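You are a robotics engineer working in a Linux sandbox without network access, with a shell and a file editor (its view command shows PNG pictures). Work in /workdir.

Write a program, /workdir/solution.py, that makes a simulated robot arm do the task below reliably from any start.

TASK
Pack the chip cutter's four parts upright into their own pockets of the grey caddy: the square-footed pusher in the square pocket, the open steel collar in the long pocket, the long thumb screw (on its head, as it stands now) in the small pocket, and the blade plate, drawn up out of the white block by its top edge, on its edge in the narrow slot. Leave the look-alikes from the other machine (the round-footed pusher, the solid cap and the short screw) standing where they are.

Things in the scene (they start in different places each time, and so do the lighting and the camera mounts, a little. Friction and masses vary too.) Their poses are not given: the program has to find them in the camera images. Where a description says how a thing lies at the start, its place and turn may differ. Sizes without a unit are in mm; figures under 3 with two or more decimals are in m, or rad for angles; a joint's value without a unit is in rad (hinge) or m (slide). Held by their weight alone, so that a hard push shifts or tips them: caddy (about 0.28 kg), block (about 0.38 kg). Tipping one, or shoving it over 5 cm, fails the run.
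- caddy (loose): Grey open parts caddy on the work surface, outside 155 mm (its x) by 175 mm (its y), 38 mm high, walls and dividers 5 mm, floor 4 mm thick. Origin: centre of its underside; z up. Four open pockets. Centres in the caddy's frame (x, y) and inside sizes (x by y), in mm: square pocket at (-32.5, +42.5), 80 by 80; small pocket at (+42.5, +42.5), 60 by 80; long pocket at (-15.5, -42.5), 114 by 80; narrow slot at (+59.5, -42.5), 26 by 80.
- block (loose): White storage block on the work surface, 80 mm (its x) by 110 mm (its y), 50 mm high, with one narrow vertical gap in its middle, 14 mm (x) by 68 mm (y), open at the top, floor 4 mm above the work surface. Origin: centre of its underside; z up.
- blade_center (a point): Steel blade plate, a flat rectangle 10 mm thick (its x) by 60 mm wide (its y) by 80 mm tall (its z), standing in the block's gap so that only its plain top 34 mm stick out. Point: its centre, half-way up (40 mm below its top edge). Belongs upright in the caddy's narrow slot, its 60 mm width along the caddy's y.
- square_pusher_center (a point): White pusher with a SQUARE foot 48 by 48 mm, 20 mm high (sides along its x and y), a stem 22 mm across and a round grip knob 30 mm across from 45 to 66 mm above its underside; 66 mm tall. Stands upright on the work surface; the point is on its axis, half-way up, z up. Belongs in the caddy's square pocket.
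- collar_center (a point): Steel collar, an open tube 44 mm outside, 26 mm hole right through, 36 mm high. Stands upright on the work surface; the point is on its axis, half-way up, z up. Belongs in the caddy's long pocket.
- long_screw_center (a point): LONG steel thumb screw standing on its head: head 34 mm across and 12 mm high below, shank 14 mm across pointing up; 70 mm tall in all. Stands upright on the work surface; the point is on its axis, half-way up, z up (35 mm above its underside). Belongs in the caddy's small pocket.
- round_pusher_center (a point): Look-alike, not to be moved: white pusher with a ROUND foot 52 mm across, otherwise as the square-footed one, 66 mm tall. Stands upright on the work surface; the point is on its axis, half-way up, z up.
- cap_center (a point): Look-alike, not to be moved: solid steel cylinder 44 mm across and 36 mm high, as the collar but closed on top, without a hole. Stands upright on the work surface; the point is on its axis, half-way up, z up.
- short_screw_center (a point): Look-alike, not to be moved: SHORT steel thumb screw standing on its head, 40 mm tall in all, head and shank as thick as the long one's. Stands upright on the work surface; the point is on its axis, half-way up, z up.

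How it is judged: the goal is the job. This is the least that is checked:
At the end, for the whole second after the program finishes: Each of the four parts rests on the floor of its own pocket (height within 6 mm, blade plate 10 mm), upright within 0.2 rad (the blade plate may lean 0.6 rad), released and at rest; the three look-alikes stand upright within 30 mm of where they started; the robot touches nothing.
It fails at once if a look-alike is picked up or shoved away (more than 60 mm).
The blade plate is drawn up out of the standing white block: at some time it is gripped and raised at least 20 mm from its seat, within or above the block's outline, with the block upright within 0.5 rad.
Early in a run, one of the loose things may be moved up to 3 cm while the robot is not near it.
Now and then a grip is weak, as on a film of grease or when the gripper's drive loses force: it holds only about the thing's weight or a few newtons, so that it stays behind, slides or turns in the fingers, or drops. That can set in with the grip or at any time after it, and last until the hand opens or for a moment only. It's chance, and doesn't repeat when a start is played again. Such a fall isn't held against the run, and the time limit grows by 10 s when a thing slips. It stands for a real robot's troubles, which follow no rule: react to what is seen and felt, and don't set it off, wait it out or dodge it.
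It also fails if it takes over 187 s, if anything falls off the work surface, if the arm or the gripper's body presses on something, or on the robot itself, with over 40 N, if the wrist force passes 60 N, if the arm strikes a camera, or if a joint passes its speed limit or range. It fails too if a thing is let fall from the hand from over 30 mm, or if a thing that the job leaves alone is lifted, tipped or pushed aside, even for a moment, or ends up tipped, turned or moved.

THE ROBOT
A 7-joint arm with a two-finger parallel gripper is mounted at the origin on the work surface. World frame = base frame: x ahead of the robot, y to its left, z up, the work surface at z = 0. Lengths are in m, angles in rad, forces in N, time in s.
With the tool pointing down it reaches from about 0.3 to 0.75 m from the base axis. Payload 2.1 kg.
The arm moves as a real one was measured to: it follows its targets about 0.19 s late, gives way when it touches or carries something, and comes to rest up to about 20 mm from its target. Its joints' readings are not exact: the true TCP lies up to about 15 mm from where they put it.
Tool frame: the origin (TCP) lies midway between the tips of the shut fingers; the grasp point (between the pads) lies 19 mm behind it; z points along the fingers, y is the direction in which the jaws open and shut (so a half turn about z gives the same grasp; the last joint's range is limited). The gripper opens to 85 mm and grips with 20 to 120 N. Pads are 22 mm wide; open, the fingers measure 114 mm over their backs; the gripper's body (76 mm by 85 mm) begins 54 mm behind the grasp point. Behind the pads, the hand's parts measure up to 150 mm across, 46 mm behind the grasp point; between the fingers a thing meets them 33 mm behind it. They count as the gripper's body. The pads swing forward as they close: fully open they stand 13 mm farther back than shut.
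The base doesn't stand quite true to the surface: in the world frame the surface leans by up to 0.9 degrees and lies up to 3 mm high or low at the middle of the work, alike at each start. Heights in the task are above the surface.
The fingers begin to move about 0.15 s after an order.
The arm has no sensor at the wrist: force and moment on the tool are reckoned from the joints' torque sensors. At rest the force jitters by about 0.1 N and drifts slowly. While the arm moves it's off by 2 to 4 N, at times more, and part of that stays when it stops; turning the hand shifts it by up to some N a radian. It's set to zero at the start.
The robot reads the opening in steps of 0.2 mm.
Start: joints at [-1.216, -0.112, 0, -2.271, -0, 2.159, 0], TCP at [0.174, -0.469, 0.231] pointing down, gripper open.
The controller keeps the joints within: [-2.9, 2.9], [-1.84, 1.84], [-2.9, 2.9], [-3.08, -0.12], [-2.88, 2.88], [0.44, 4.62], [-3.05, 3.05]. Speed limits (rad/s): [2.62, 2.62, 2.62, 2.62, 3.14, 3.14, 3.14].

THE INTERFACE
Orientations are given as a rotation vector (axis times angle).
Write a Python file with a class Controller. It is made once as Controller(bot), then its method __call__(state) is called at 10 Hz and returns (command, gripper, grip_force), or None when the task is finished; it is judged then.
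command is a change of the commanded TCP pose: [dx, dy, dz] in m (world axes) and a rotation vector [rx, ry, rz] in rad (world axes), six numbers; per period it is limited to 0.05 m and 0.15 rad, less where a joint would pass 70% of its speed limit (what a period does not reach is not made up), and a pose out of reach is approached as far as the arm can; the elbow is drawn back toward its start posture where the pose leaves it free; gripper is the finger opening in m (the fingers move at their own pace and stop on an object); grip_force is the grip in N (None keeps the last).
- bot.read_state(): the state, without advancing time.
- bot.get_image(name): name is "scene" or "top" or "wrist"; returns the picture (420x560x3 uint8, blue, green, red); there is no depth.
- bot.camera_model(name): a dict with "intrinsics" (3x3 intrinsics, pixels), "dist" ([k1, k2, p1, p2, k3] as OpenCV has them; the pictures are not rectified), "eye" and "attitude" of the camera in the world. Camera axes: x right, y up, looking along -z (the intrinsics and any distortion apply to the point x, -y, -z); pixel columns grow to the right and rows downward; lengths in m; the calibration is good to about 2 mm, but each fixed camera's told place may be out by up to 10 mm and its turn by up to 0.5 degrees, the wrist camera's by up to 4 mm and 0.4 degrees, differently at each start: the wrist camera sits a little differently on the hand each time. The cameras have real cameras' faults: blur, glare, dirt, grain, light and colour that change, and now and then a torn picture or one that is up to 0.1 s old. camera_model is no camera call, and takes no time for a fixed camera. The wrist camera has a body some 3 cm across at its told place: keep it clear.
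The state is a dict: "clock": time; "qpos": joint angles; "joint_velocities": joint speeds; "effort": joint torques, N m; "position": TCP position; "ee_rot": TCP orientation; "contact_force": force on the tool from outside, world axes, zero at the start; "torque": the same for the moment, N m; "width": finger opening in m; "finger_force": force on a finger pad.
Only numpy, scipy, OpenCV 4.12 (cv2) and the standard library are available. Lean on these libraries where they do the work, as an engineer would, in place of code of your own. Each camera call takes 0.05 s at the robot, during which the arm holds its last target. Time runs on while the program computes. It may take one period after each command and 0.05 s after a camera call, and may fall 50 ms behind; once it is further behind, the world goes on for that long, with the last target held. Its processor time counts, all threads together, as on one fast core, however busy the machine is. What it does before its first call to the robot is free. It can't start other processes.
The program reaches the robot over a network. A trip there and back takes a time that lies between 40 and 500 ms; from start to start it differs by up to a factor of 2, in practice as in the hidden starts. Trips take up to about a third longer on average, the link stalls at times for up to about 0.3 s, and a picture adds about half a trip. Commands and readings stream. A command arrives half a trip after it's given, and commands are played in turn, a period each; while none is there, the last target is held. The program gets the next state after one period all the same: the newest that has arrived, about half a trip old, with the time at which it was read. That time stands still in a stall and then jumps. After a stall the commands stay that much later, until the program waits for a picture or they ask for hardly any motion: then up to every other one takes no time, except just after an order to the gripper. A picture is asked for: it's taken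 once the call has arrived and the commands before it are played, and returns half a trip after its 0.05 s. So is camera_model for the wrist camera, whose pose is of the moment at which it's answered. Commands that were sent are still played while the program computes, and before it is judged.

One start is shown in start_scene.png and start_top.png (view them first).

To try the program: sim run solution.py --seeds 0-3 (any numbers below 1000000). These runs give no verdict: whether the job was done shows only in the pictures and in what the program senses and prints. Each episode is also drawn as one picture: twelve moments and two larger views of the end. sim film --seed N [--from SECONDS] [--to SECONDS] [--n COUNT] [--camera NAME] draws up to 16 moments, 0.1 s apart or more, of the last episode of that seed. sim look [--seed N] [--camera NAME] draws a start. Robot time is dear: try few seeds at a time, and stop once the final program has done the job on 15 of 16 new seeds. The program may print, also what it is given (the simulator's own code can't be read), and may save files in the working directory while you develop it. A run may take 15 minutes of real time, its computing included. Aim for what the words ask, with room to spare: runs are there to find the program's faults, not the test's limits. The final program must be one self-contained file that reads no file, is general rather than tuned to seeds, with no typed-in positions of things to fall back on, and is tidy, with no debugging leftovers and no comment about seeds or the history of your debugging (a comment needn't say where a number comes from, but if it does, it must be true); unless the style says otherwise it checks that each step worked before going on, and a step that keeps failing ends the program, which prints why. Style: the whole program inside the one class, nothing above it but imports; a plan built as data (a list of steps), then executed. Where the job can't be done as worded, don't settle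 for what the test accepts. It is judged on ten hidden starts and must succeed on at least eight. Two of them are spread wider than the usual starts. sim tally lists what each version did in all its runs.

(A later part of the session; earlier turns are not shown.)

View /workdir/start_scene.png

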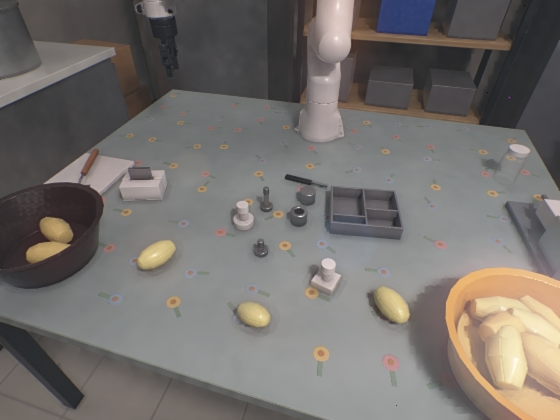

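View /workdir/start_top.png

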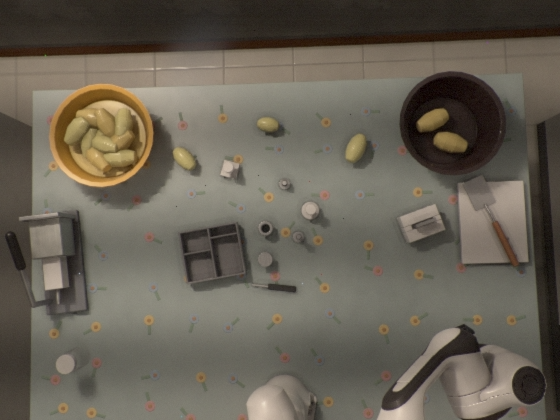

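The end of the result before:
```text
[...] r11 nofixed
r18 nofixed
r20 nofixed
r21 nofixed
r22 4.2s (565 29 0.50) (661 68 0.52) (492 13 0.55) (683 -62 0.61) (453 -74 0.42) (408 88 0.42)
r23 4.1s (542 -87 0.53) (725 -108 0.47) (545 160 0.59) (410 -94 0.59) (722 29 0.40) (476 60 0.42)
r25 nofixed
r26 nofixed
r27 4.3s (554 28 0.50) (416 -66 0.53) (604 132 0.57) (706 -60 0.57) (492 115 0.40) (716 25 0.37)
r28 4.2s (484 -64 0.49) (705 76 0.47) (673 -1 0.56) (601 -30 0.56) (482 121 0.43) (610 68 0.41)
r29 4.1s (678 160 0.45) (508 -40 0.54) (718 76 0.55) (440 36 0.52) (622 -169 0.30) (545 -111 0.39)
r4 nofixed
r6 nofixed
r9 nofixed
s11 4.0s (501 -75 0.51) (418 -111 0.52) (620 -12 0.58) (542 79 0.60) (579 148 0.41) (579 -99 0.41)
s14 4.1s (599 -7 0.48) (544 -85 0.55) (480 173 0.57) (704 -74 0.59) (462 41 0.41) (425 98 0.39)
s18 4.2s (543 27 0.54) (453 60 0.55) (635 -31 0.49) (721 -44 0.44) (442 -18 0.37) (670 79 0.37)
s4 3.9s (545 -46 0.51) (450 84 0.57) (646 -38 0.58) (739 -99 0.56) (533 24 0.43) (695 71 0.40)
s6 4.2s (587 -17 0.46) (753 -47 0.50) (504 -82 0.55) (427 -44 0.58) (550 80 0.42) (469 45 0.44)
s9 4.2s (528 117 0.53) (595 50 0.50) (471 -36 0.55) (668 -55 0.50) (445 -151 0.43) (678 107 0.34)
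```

```bash
cd /workdir && sim run solution.py --seeds 108-111
```

```text
seed 108: ran (95.69 s, 5.62 s of it while the program computed)
  peaks (forces smoothed over 0.04 s; joint_speed as a share of its limit): {'wrist_N': 6.96, 'joint_speed': 0.33}
  printed:
    All four parts are packed.
seed 109: ran (97.93 s, 5.67 s of it while the program computed)
  peaks (forces smoothed over 0.04 s; joint_speed as a share of its limit): {'wrist_N': 9.74, 'joint_speed': 0.33}
  printed:
    All four parts are packed.
seed 110: ran (97.56 s, 5.59 s of it while the program computed)
  peaks (forces smoothed over 0.04 s; joint_speed as a share of its limit): {'wrist_N': 9.04, 'joint_speed': 0.26}
  printed:
    All four parts are packed.
seed 111: ran (89.31 s, 5.66 s of it while the program computed)
  peaks (forces smoothed over 0.04 s; joint_speed as a share of its limit): {'wrist_N': 7.72, 'joint_speed': 0.35}
  printed:
    All four parts are packed.
seed 108 drawn, picture: /workdir/pics/film_39_108.png
seed 109 drawn, picture: /workdir/pics/film_39_109.png
seed 110 drawn, picture: /workdir/pics/film_39_110.png
seed 111 drawn, picture: /workdir/pics/film_39_111.png
4 run
```

View /workdir/pics/film_39_108.png

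View /workdir/pics/film_39_109.png

View /workdir/pics/film_39_110.png

View /workdir/pics/film_39_111.png

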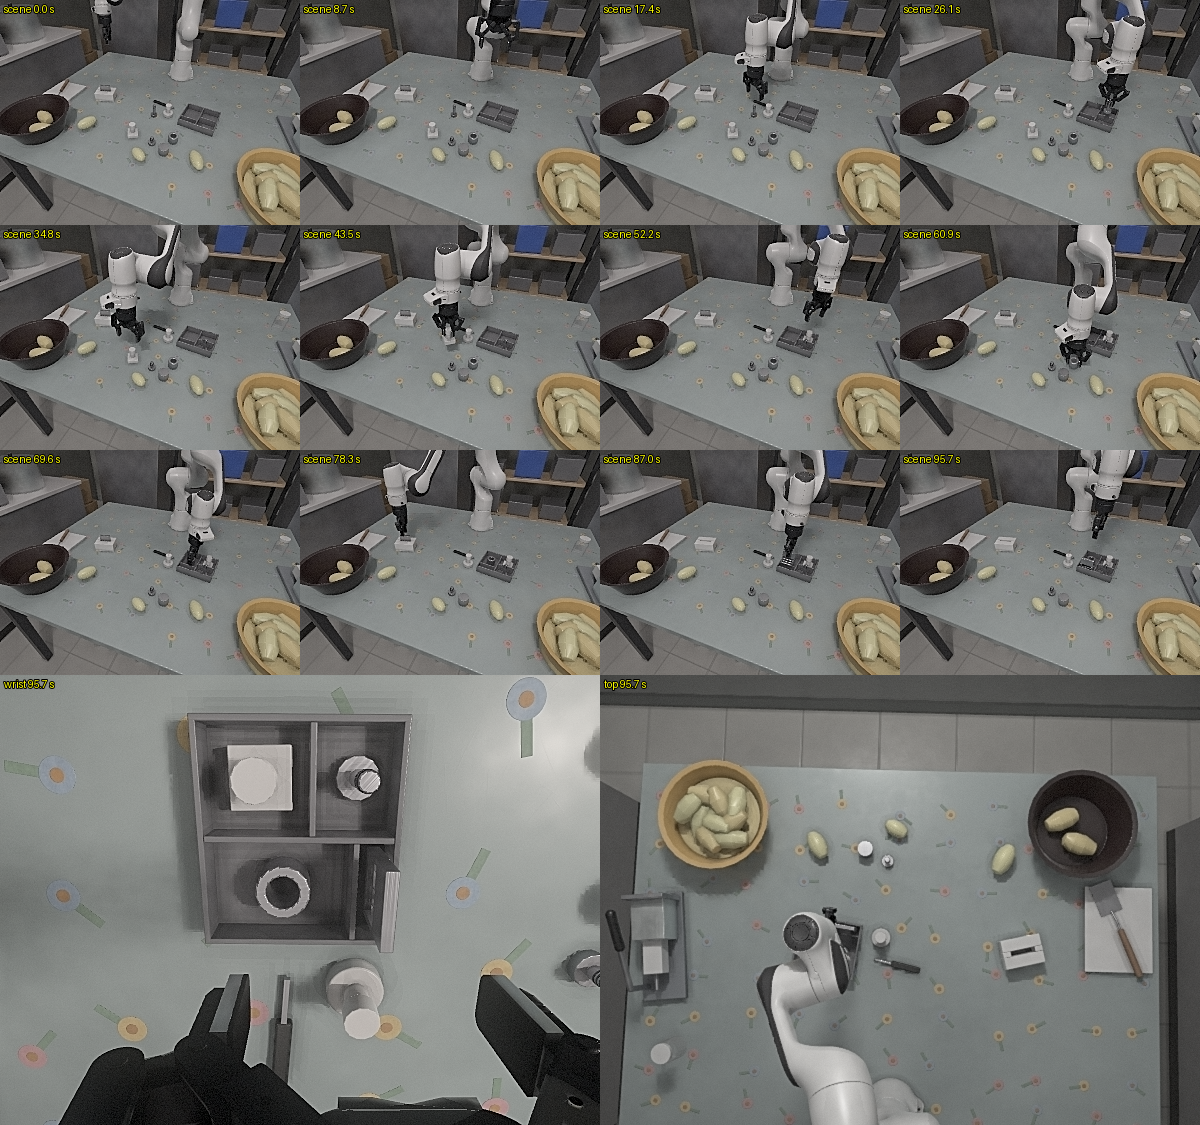

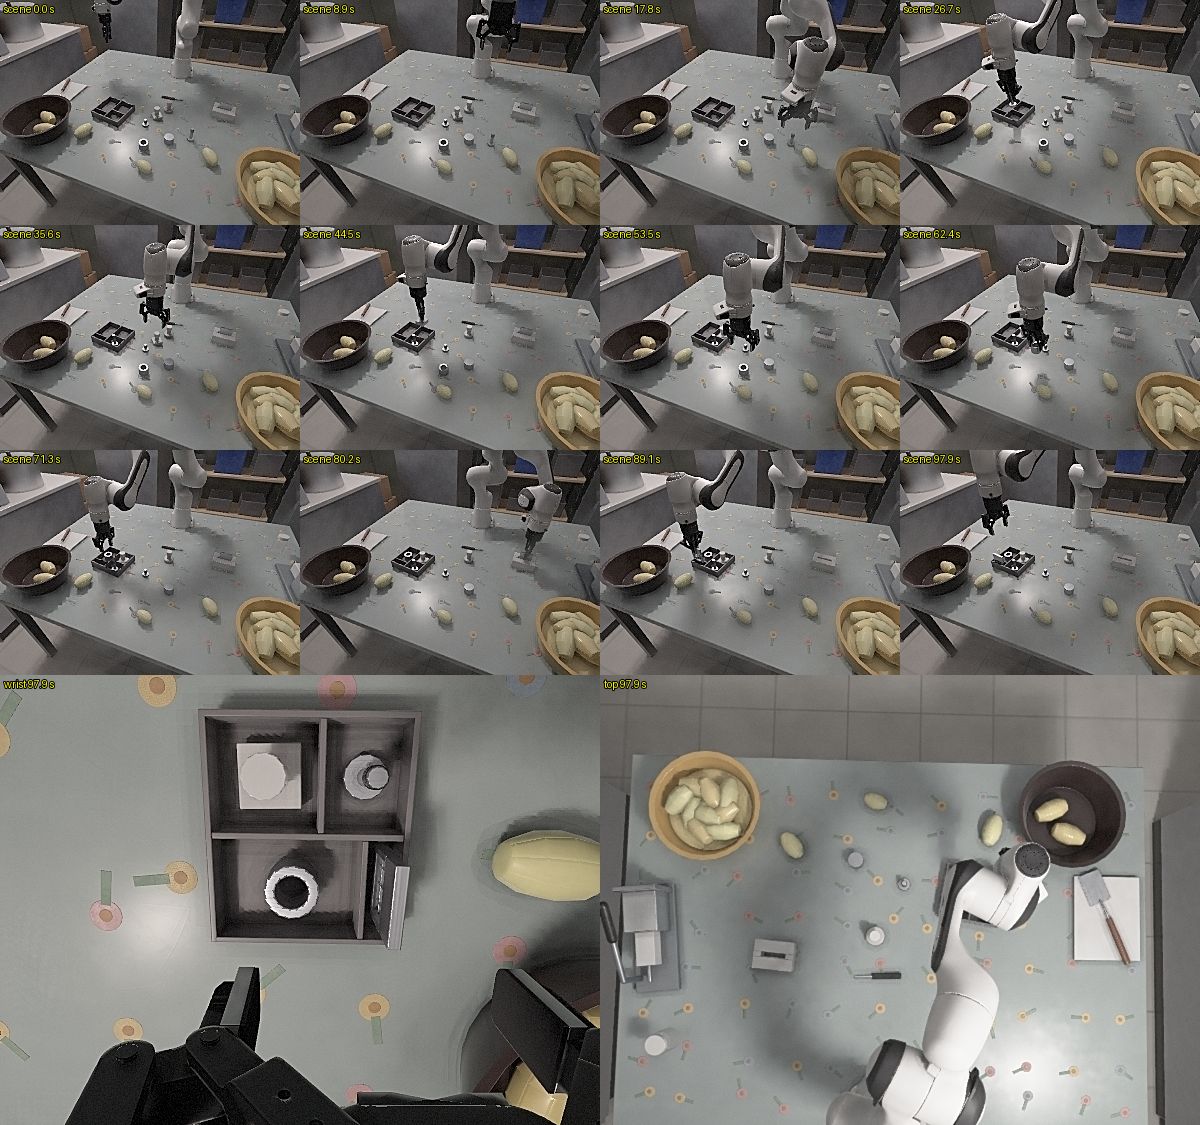

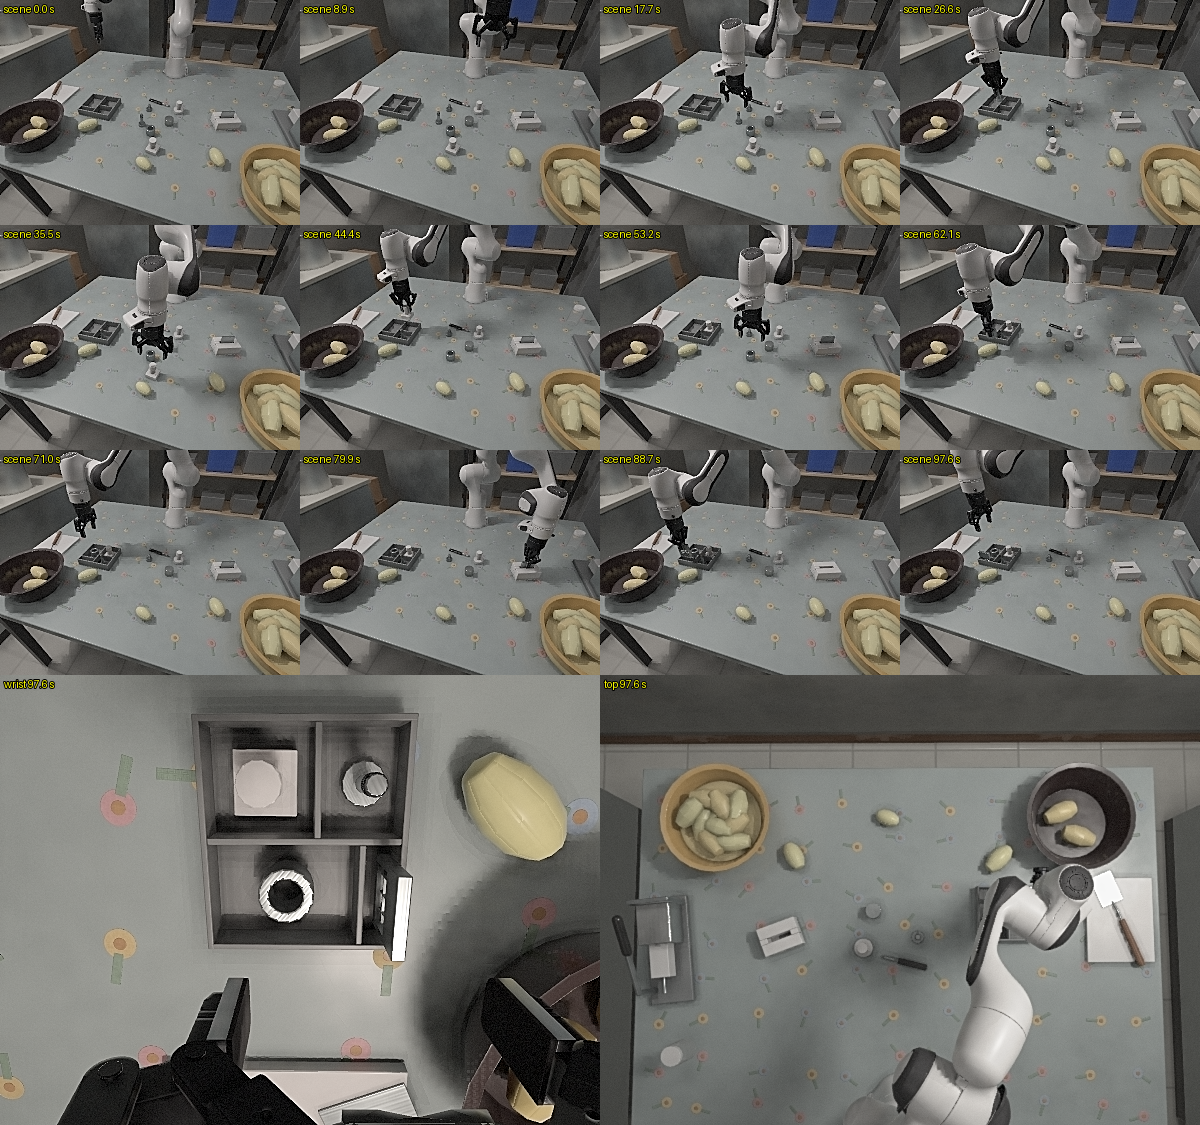

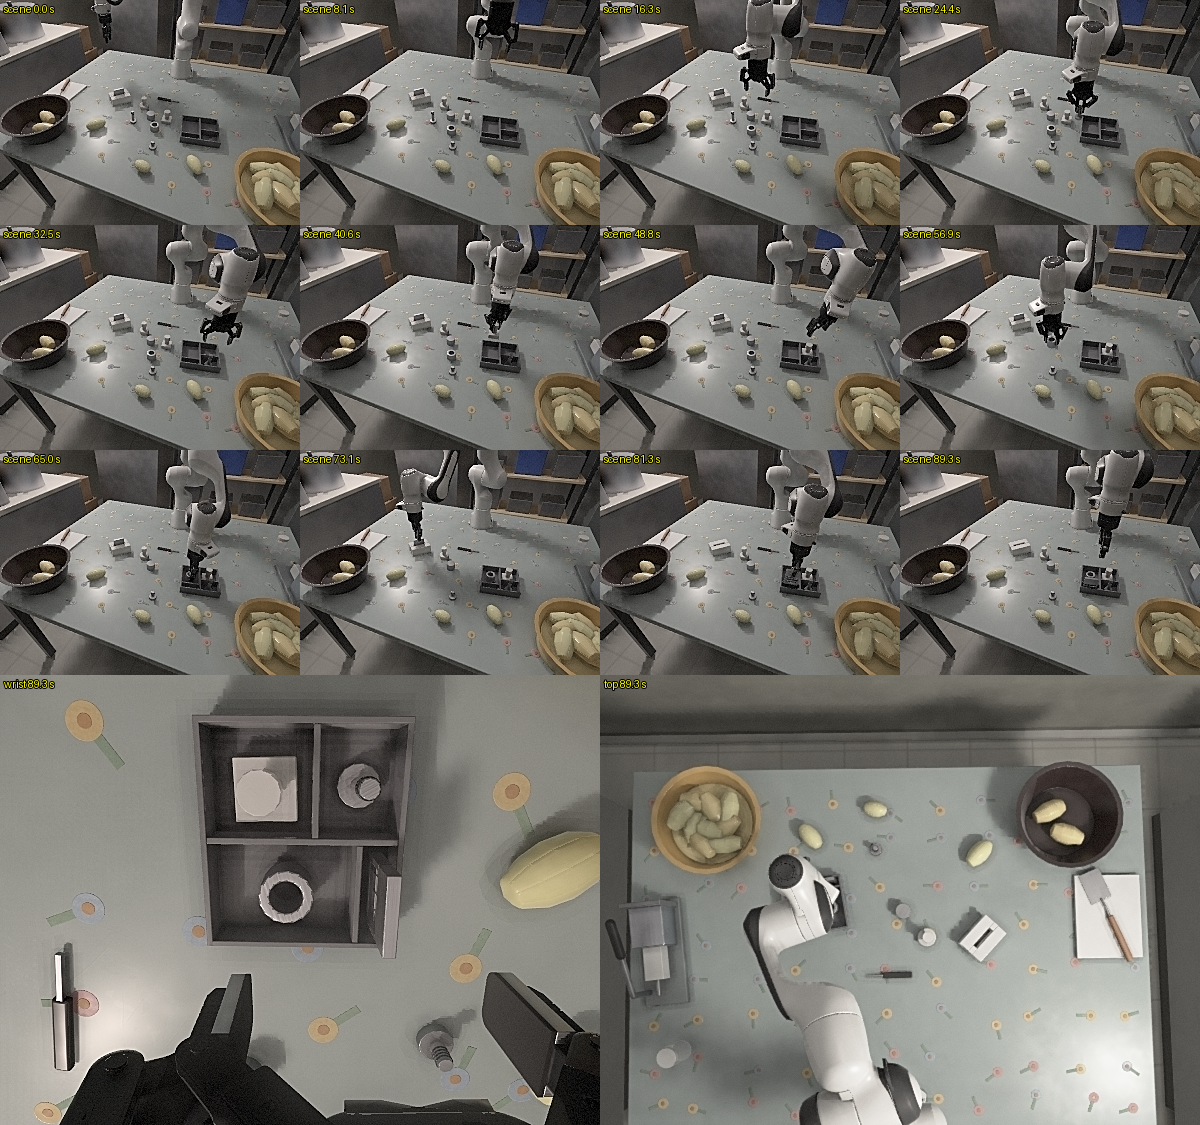

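```bash
cd /workdir && sim run solution.py --seeds 112-115
```

```text
seed 112: ran (97.52 s, 5.75 s of it while the program computed)
  peaks (forces smoothed over 0.04 s; joint_speed as a share of its limit): {'wrist_N': 8.38, 'joint_speed': 0.41}
  printed:
    All four parts are packed.
seed 113: ran (89.61 s, 5.68 s of it while the program computed)
  peaks (forces smoothed over 0.04 s; joint_speed as a share of its limit): {'wrist_N': 7.65, 'joint_speed': 0.27}
  printed:
    All four parts are packed.
seed 114: ran (89.77 s, 5.76 s of it while the program computed)
  peaks (forces smoothed over 0.04 s; joint_speed as a share of its limit): {'wrist_N': 11.52, 'joint_speed': 0.33}
  printed:
    All four parts are packed.
seed 115: ran (116.72 s, 5.69 s of it while the program computed)
  peaks (forces smoothed over 0.04 s; joint_speed as a share of its limit): {'wrist_N': 8.67, 'joint_speed': 0.28}
  printed:
    25.8 s: 'pick long screw' failed: the grip was weak
    93.0 s: 'pick blade' failed: the grip was weak
    All four parts are packed.
seed 112 drawn, picture: /workdir/pics/film_43_112.png
seed 113 drawn, picture: /workdir/pics/film_43_113.png
seed 114 drawn, picture: /workdir/pics/film_43_114.png
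seed 115 drawn, picture: /workdir/pics/film_43_115.png
4 run
```

View /workdir/pics/film_43_112.png

View /workdir/pics/film_43_113.png

View /workdir/pics/film_43_114.png

View /workdir/pics/film_43_115.png

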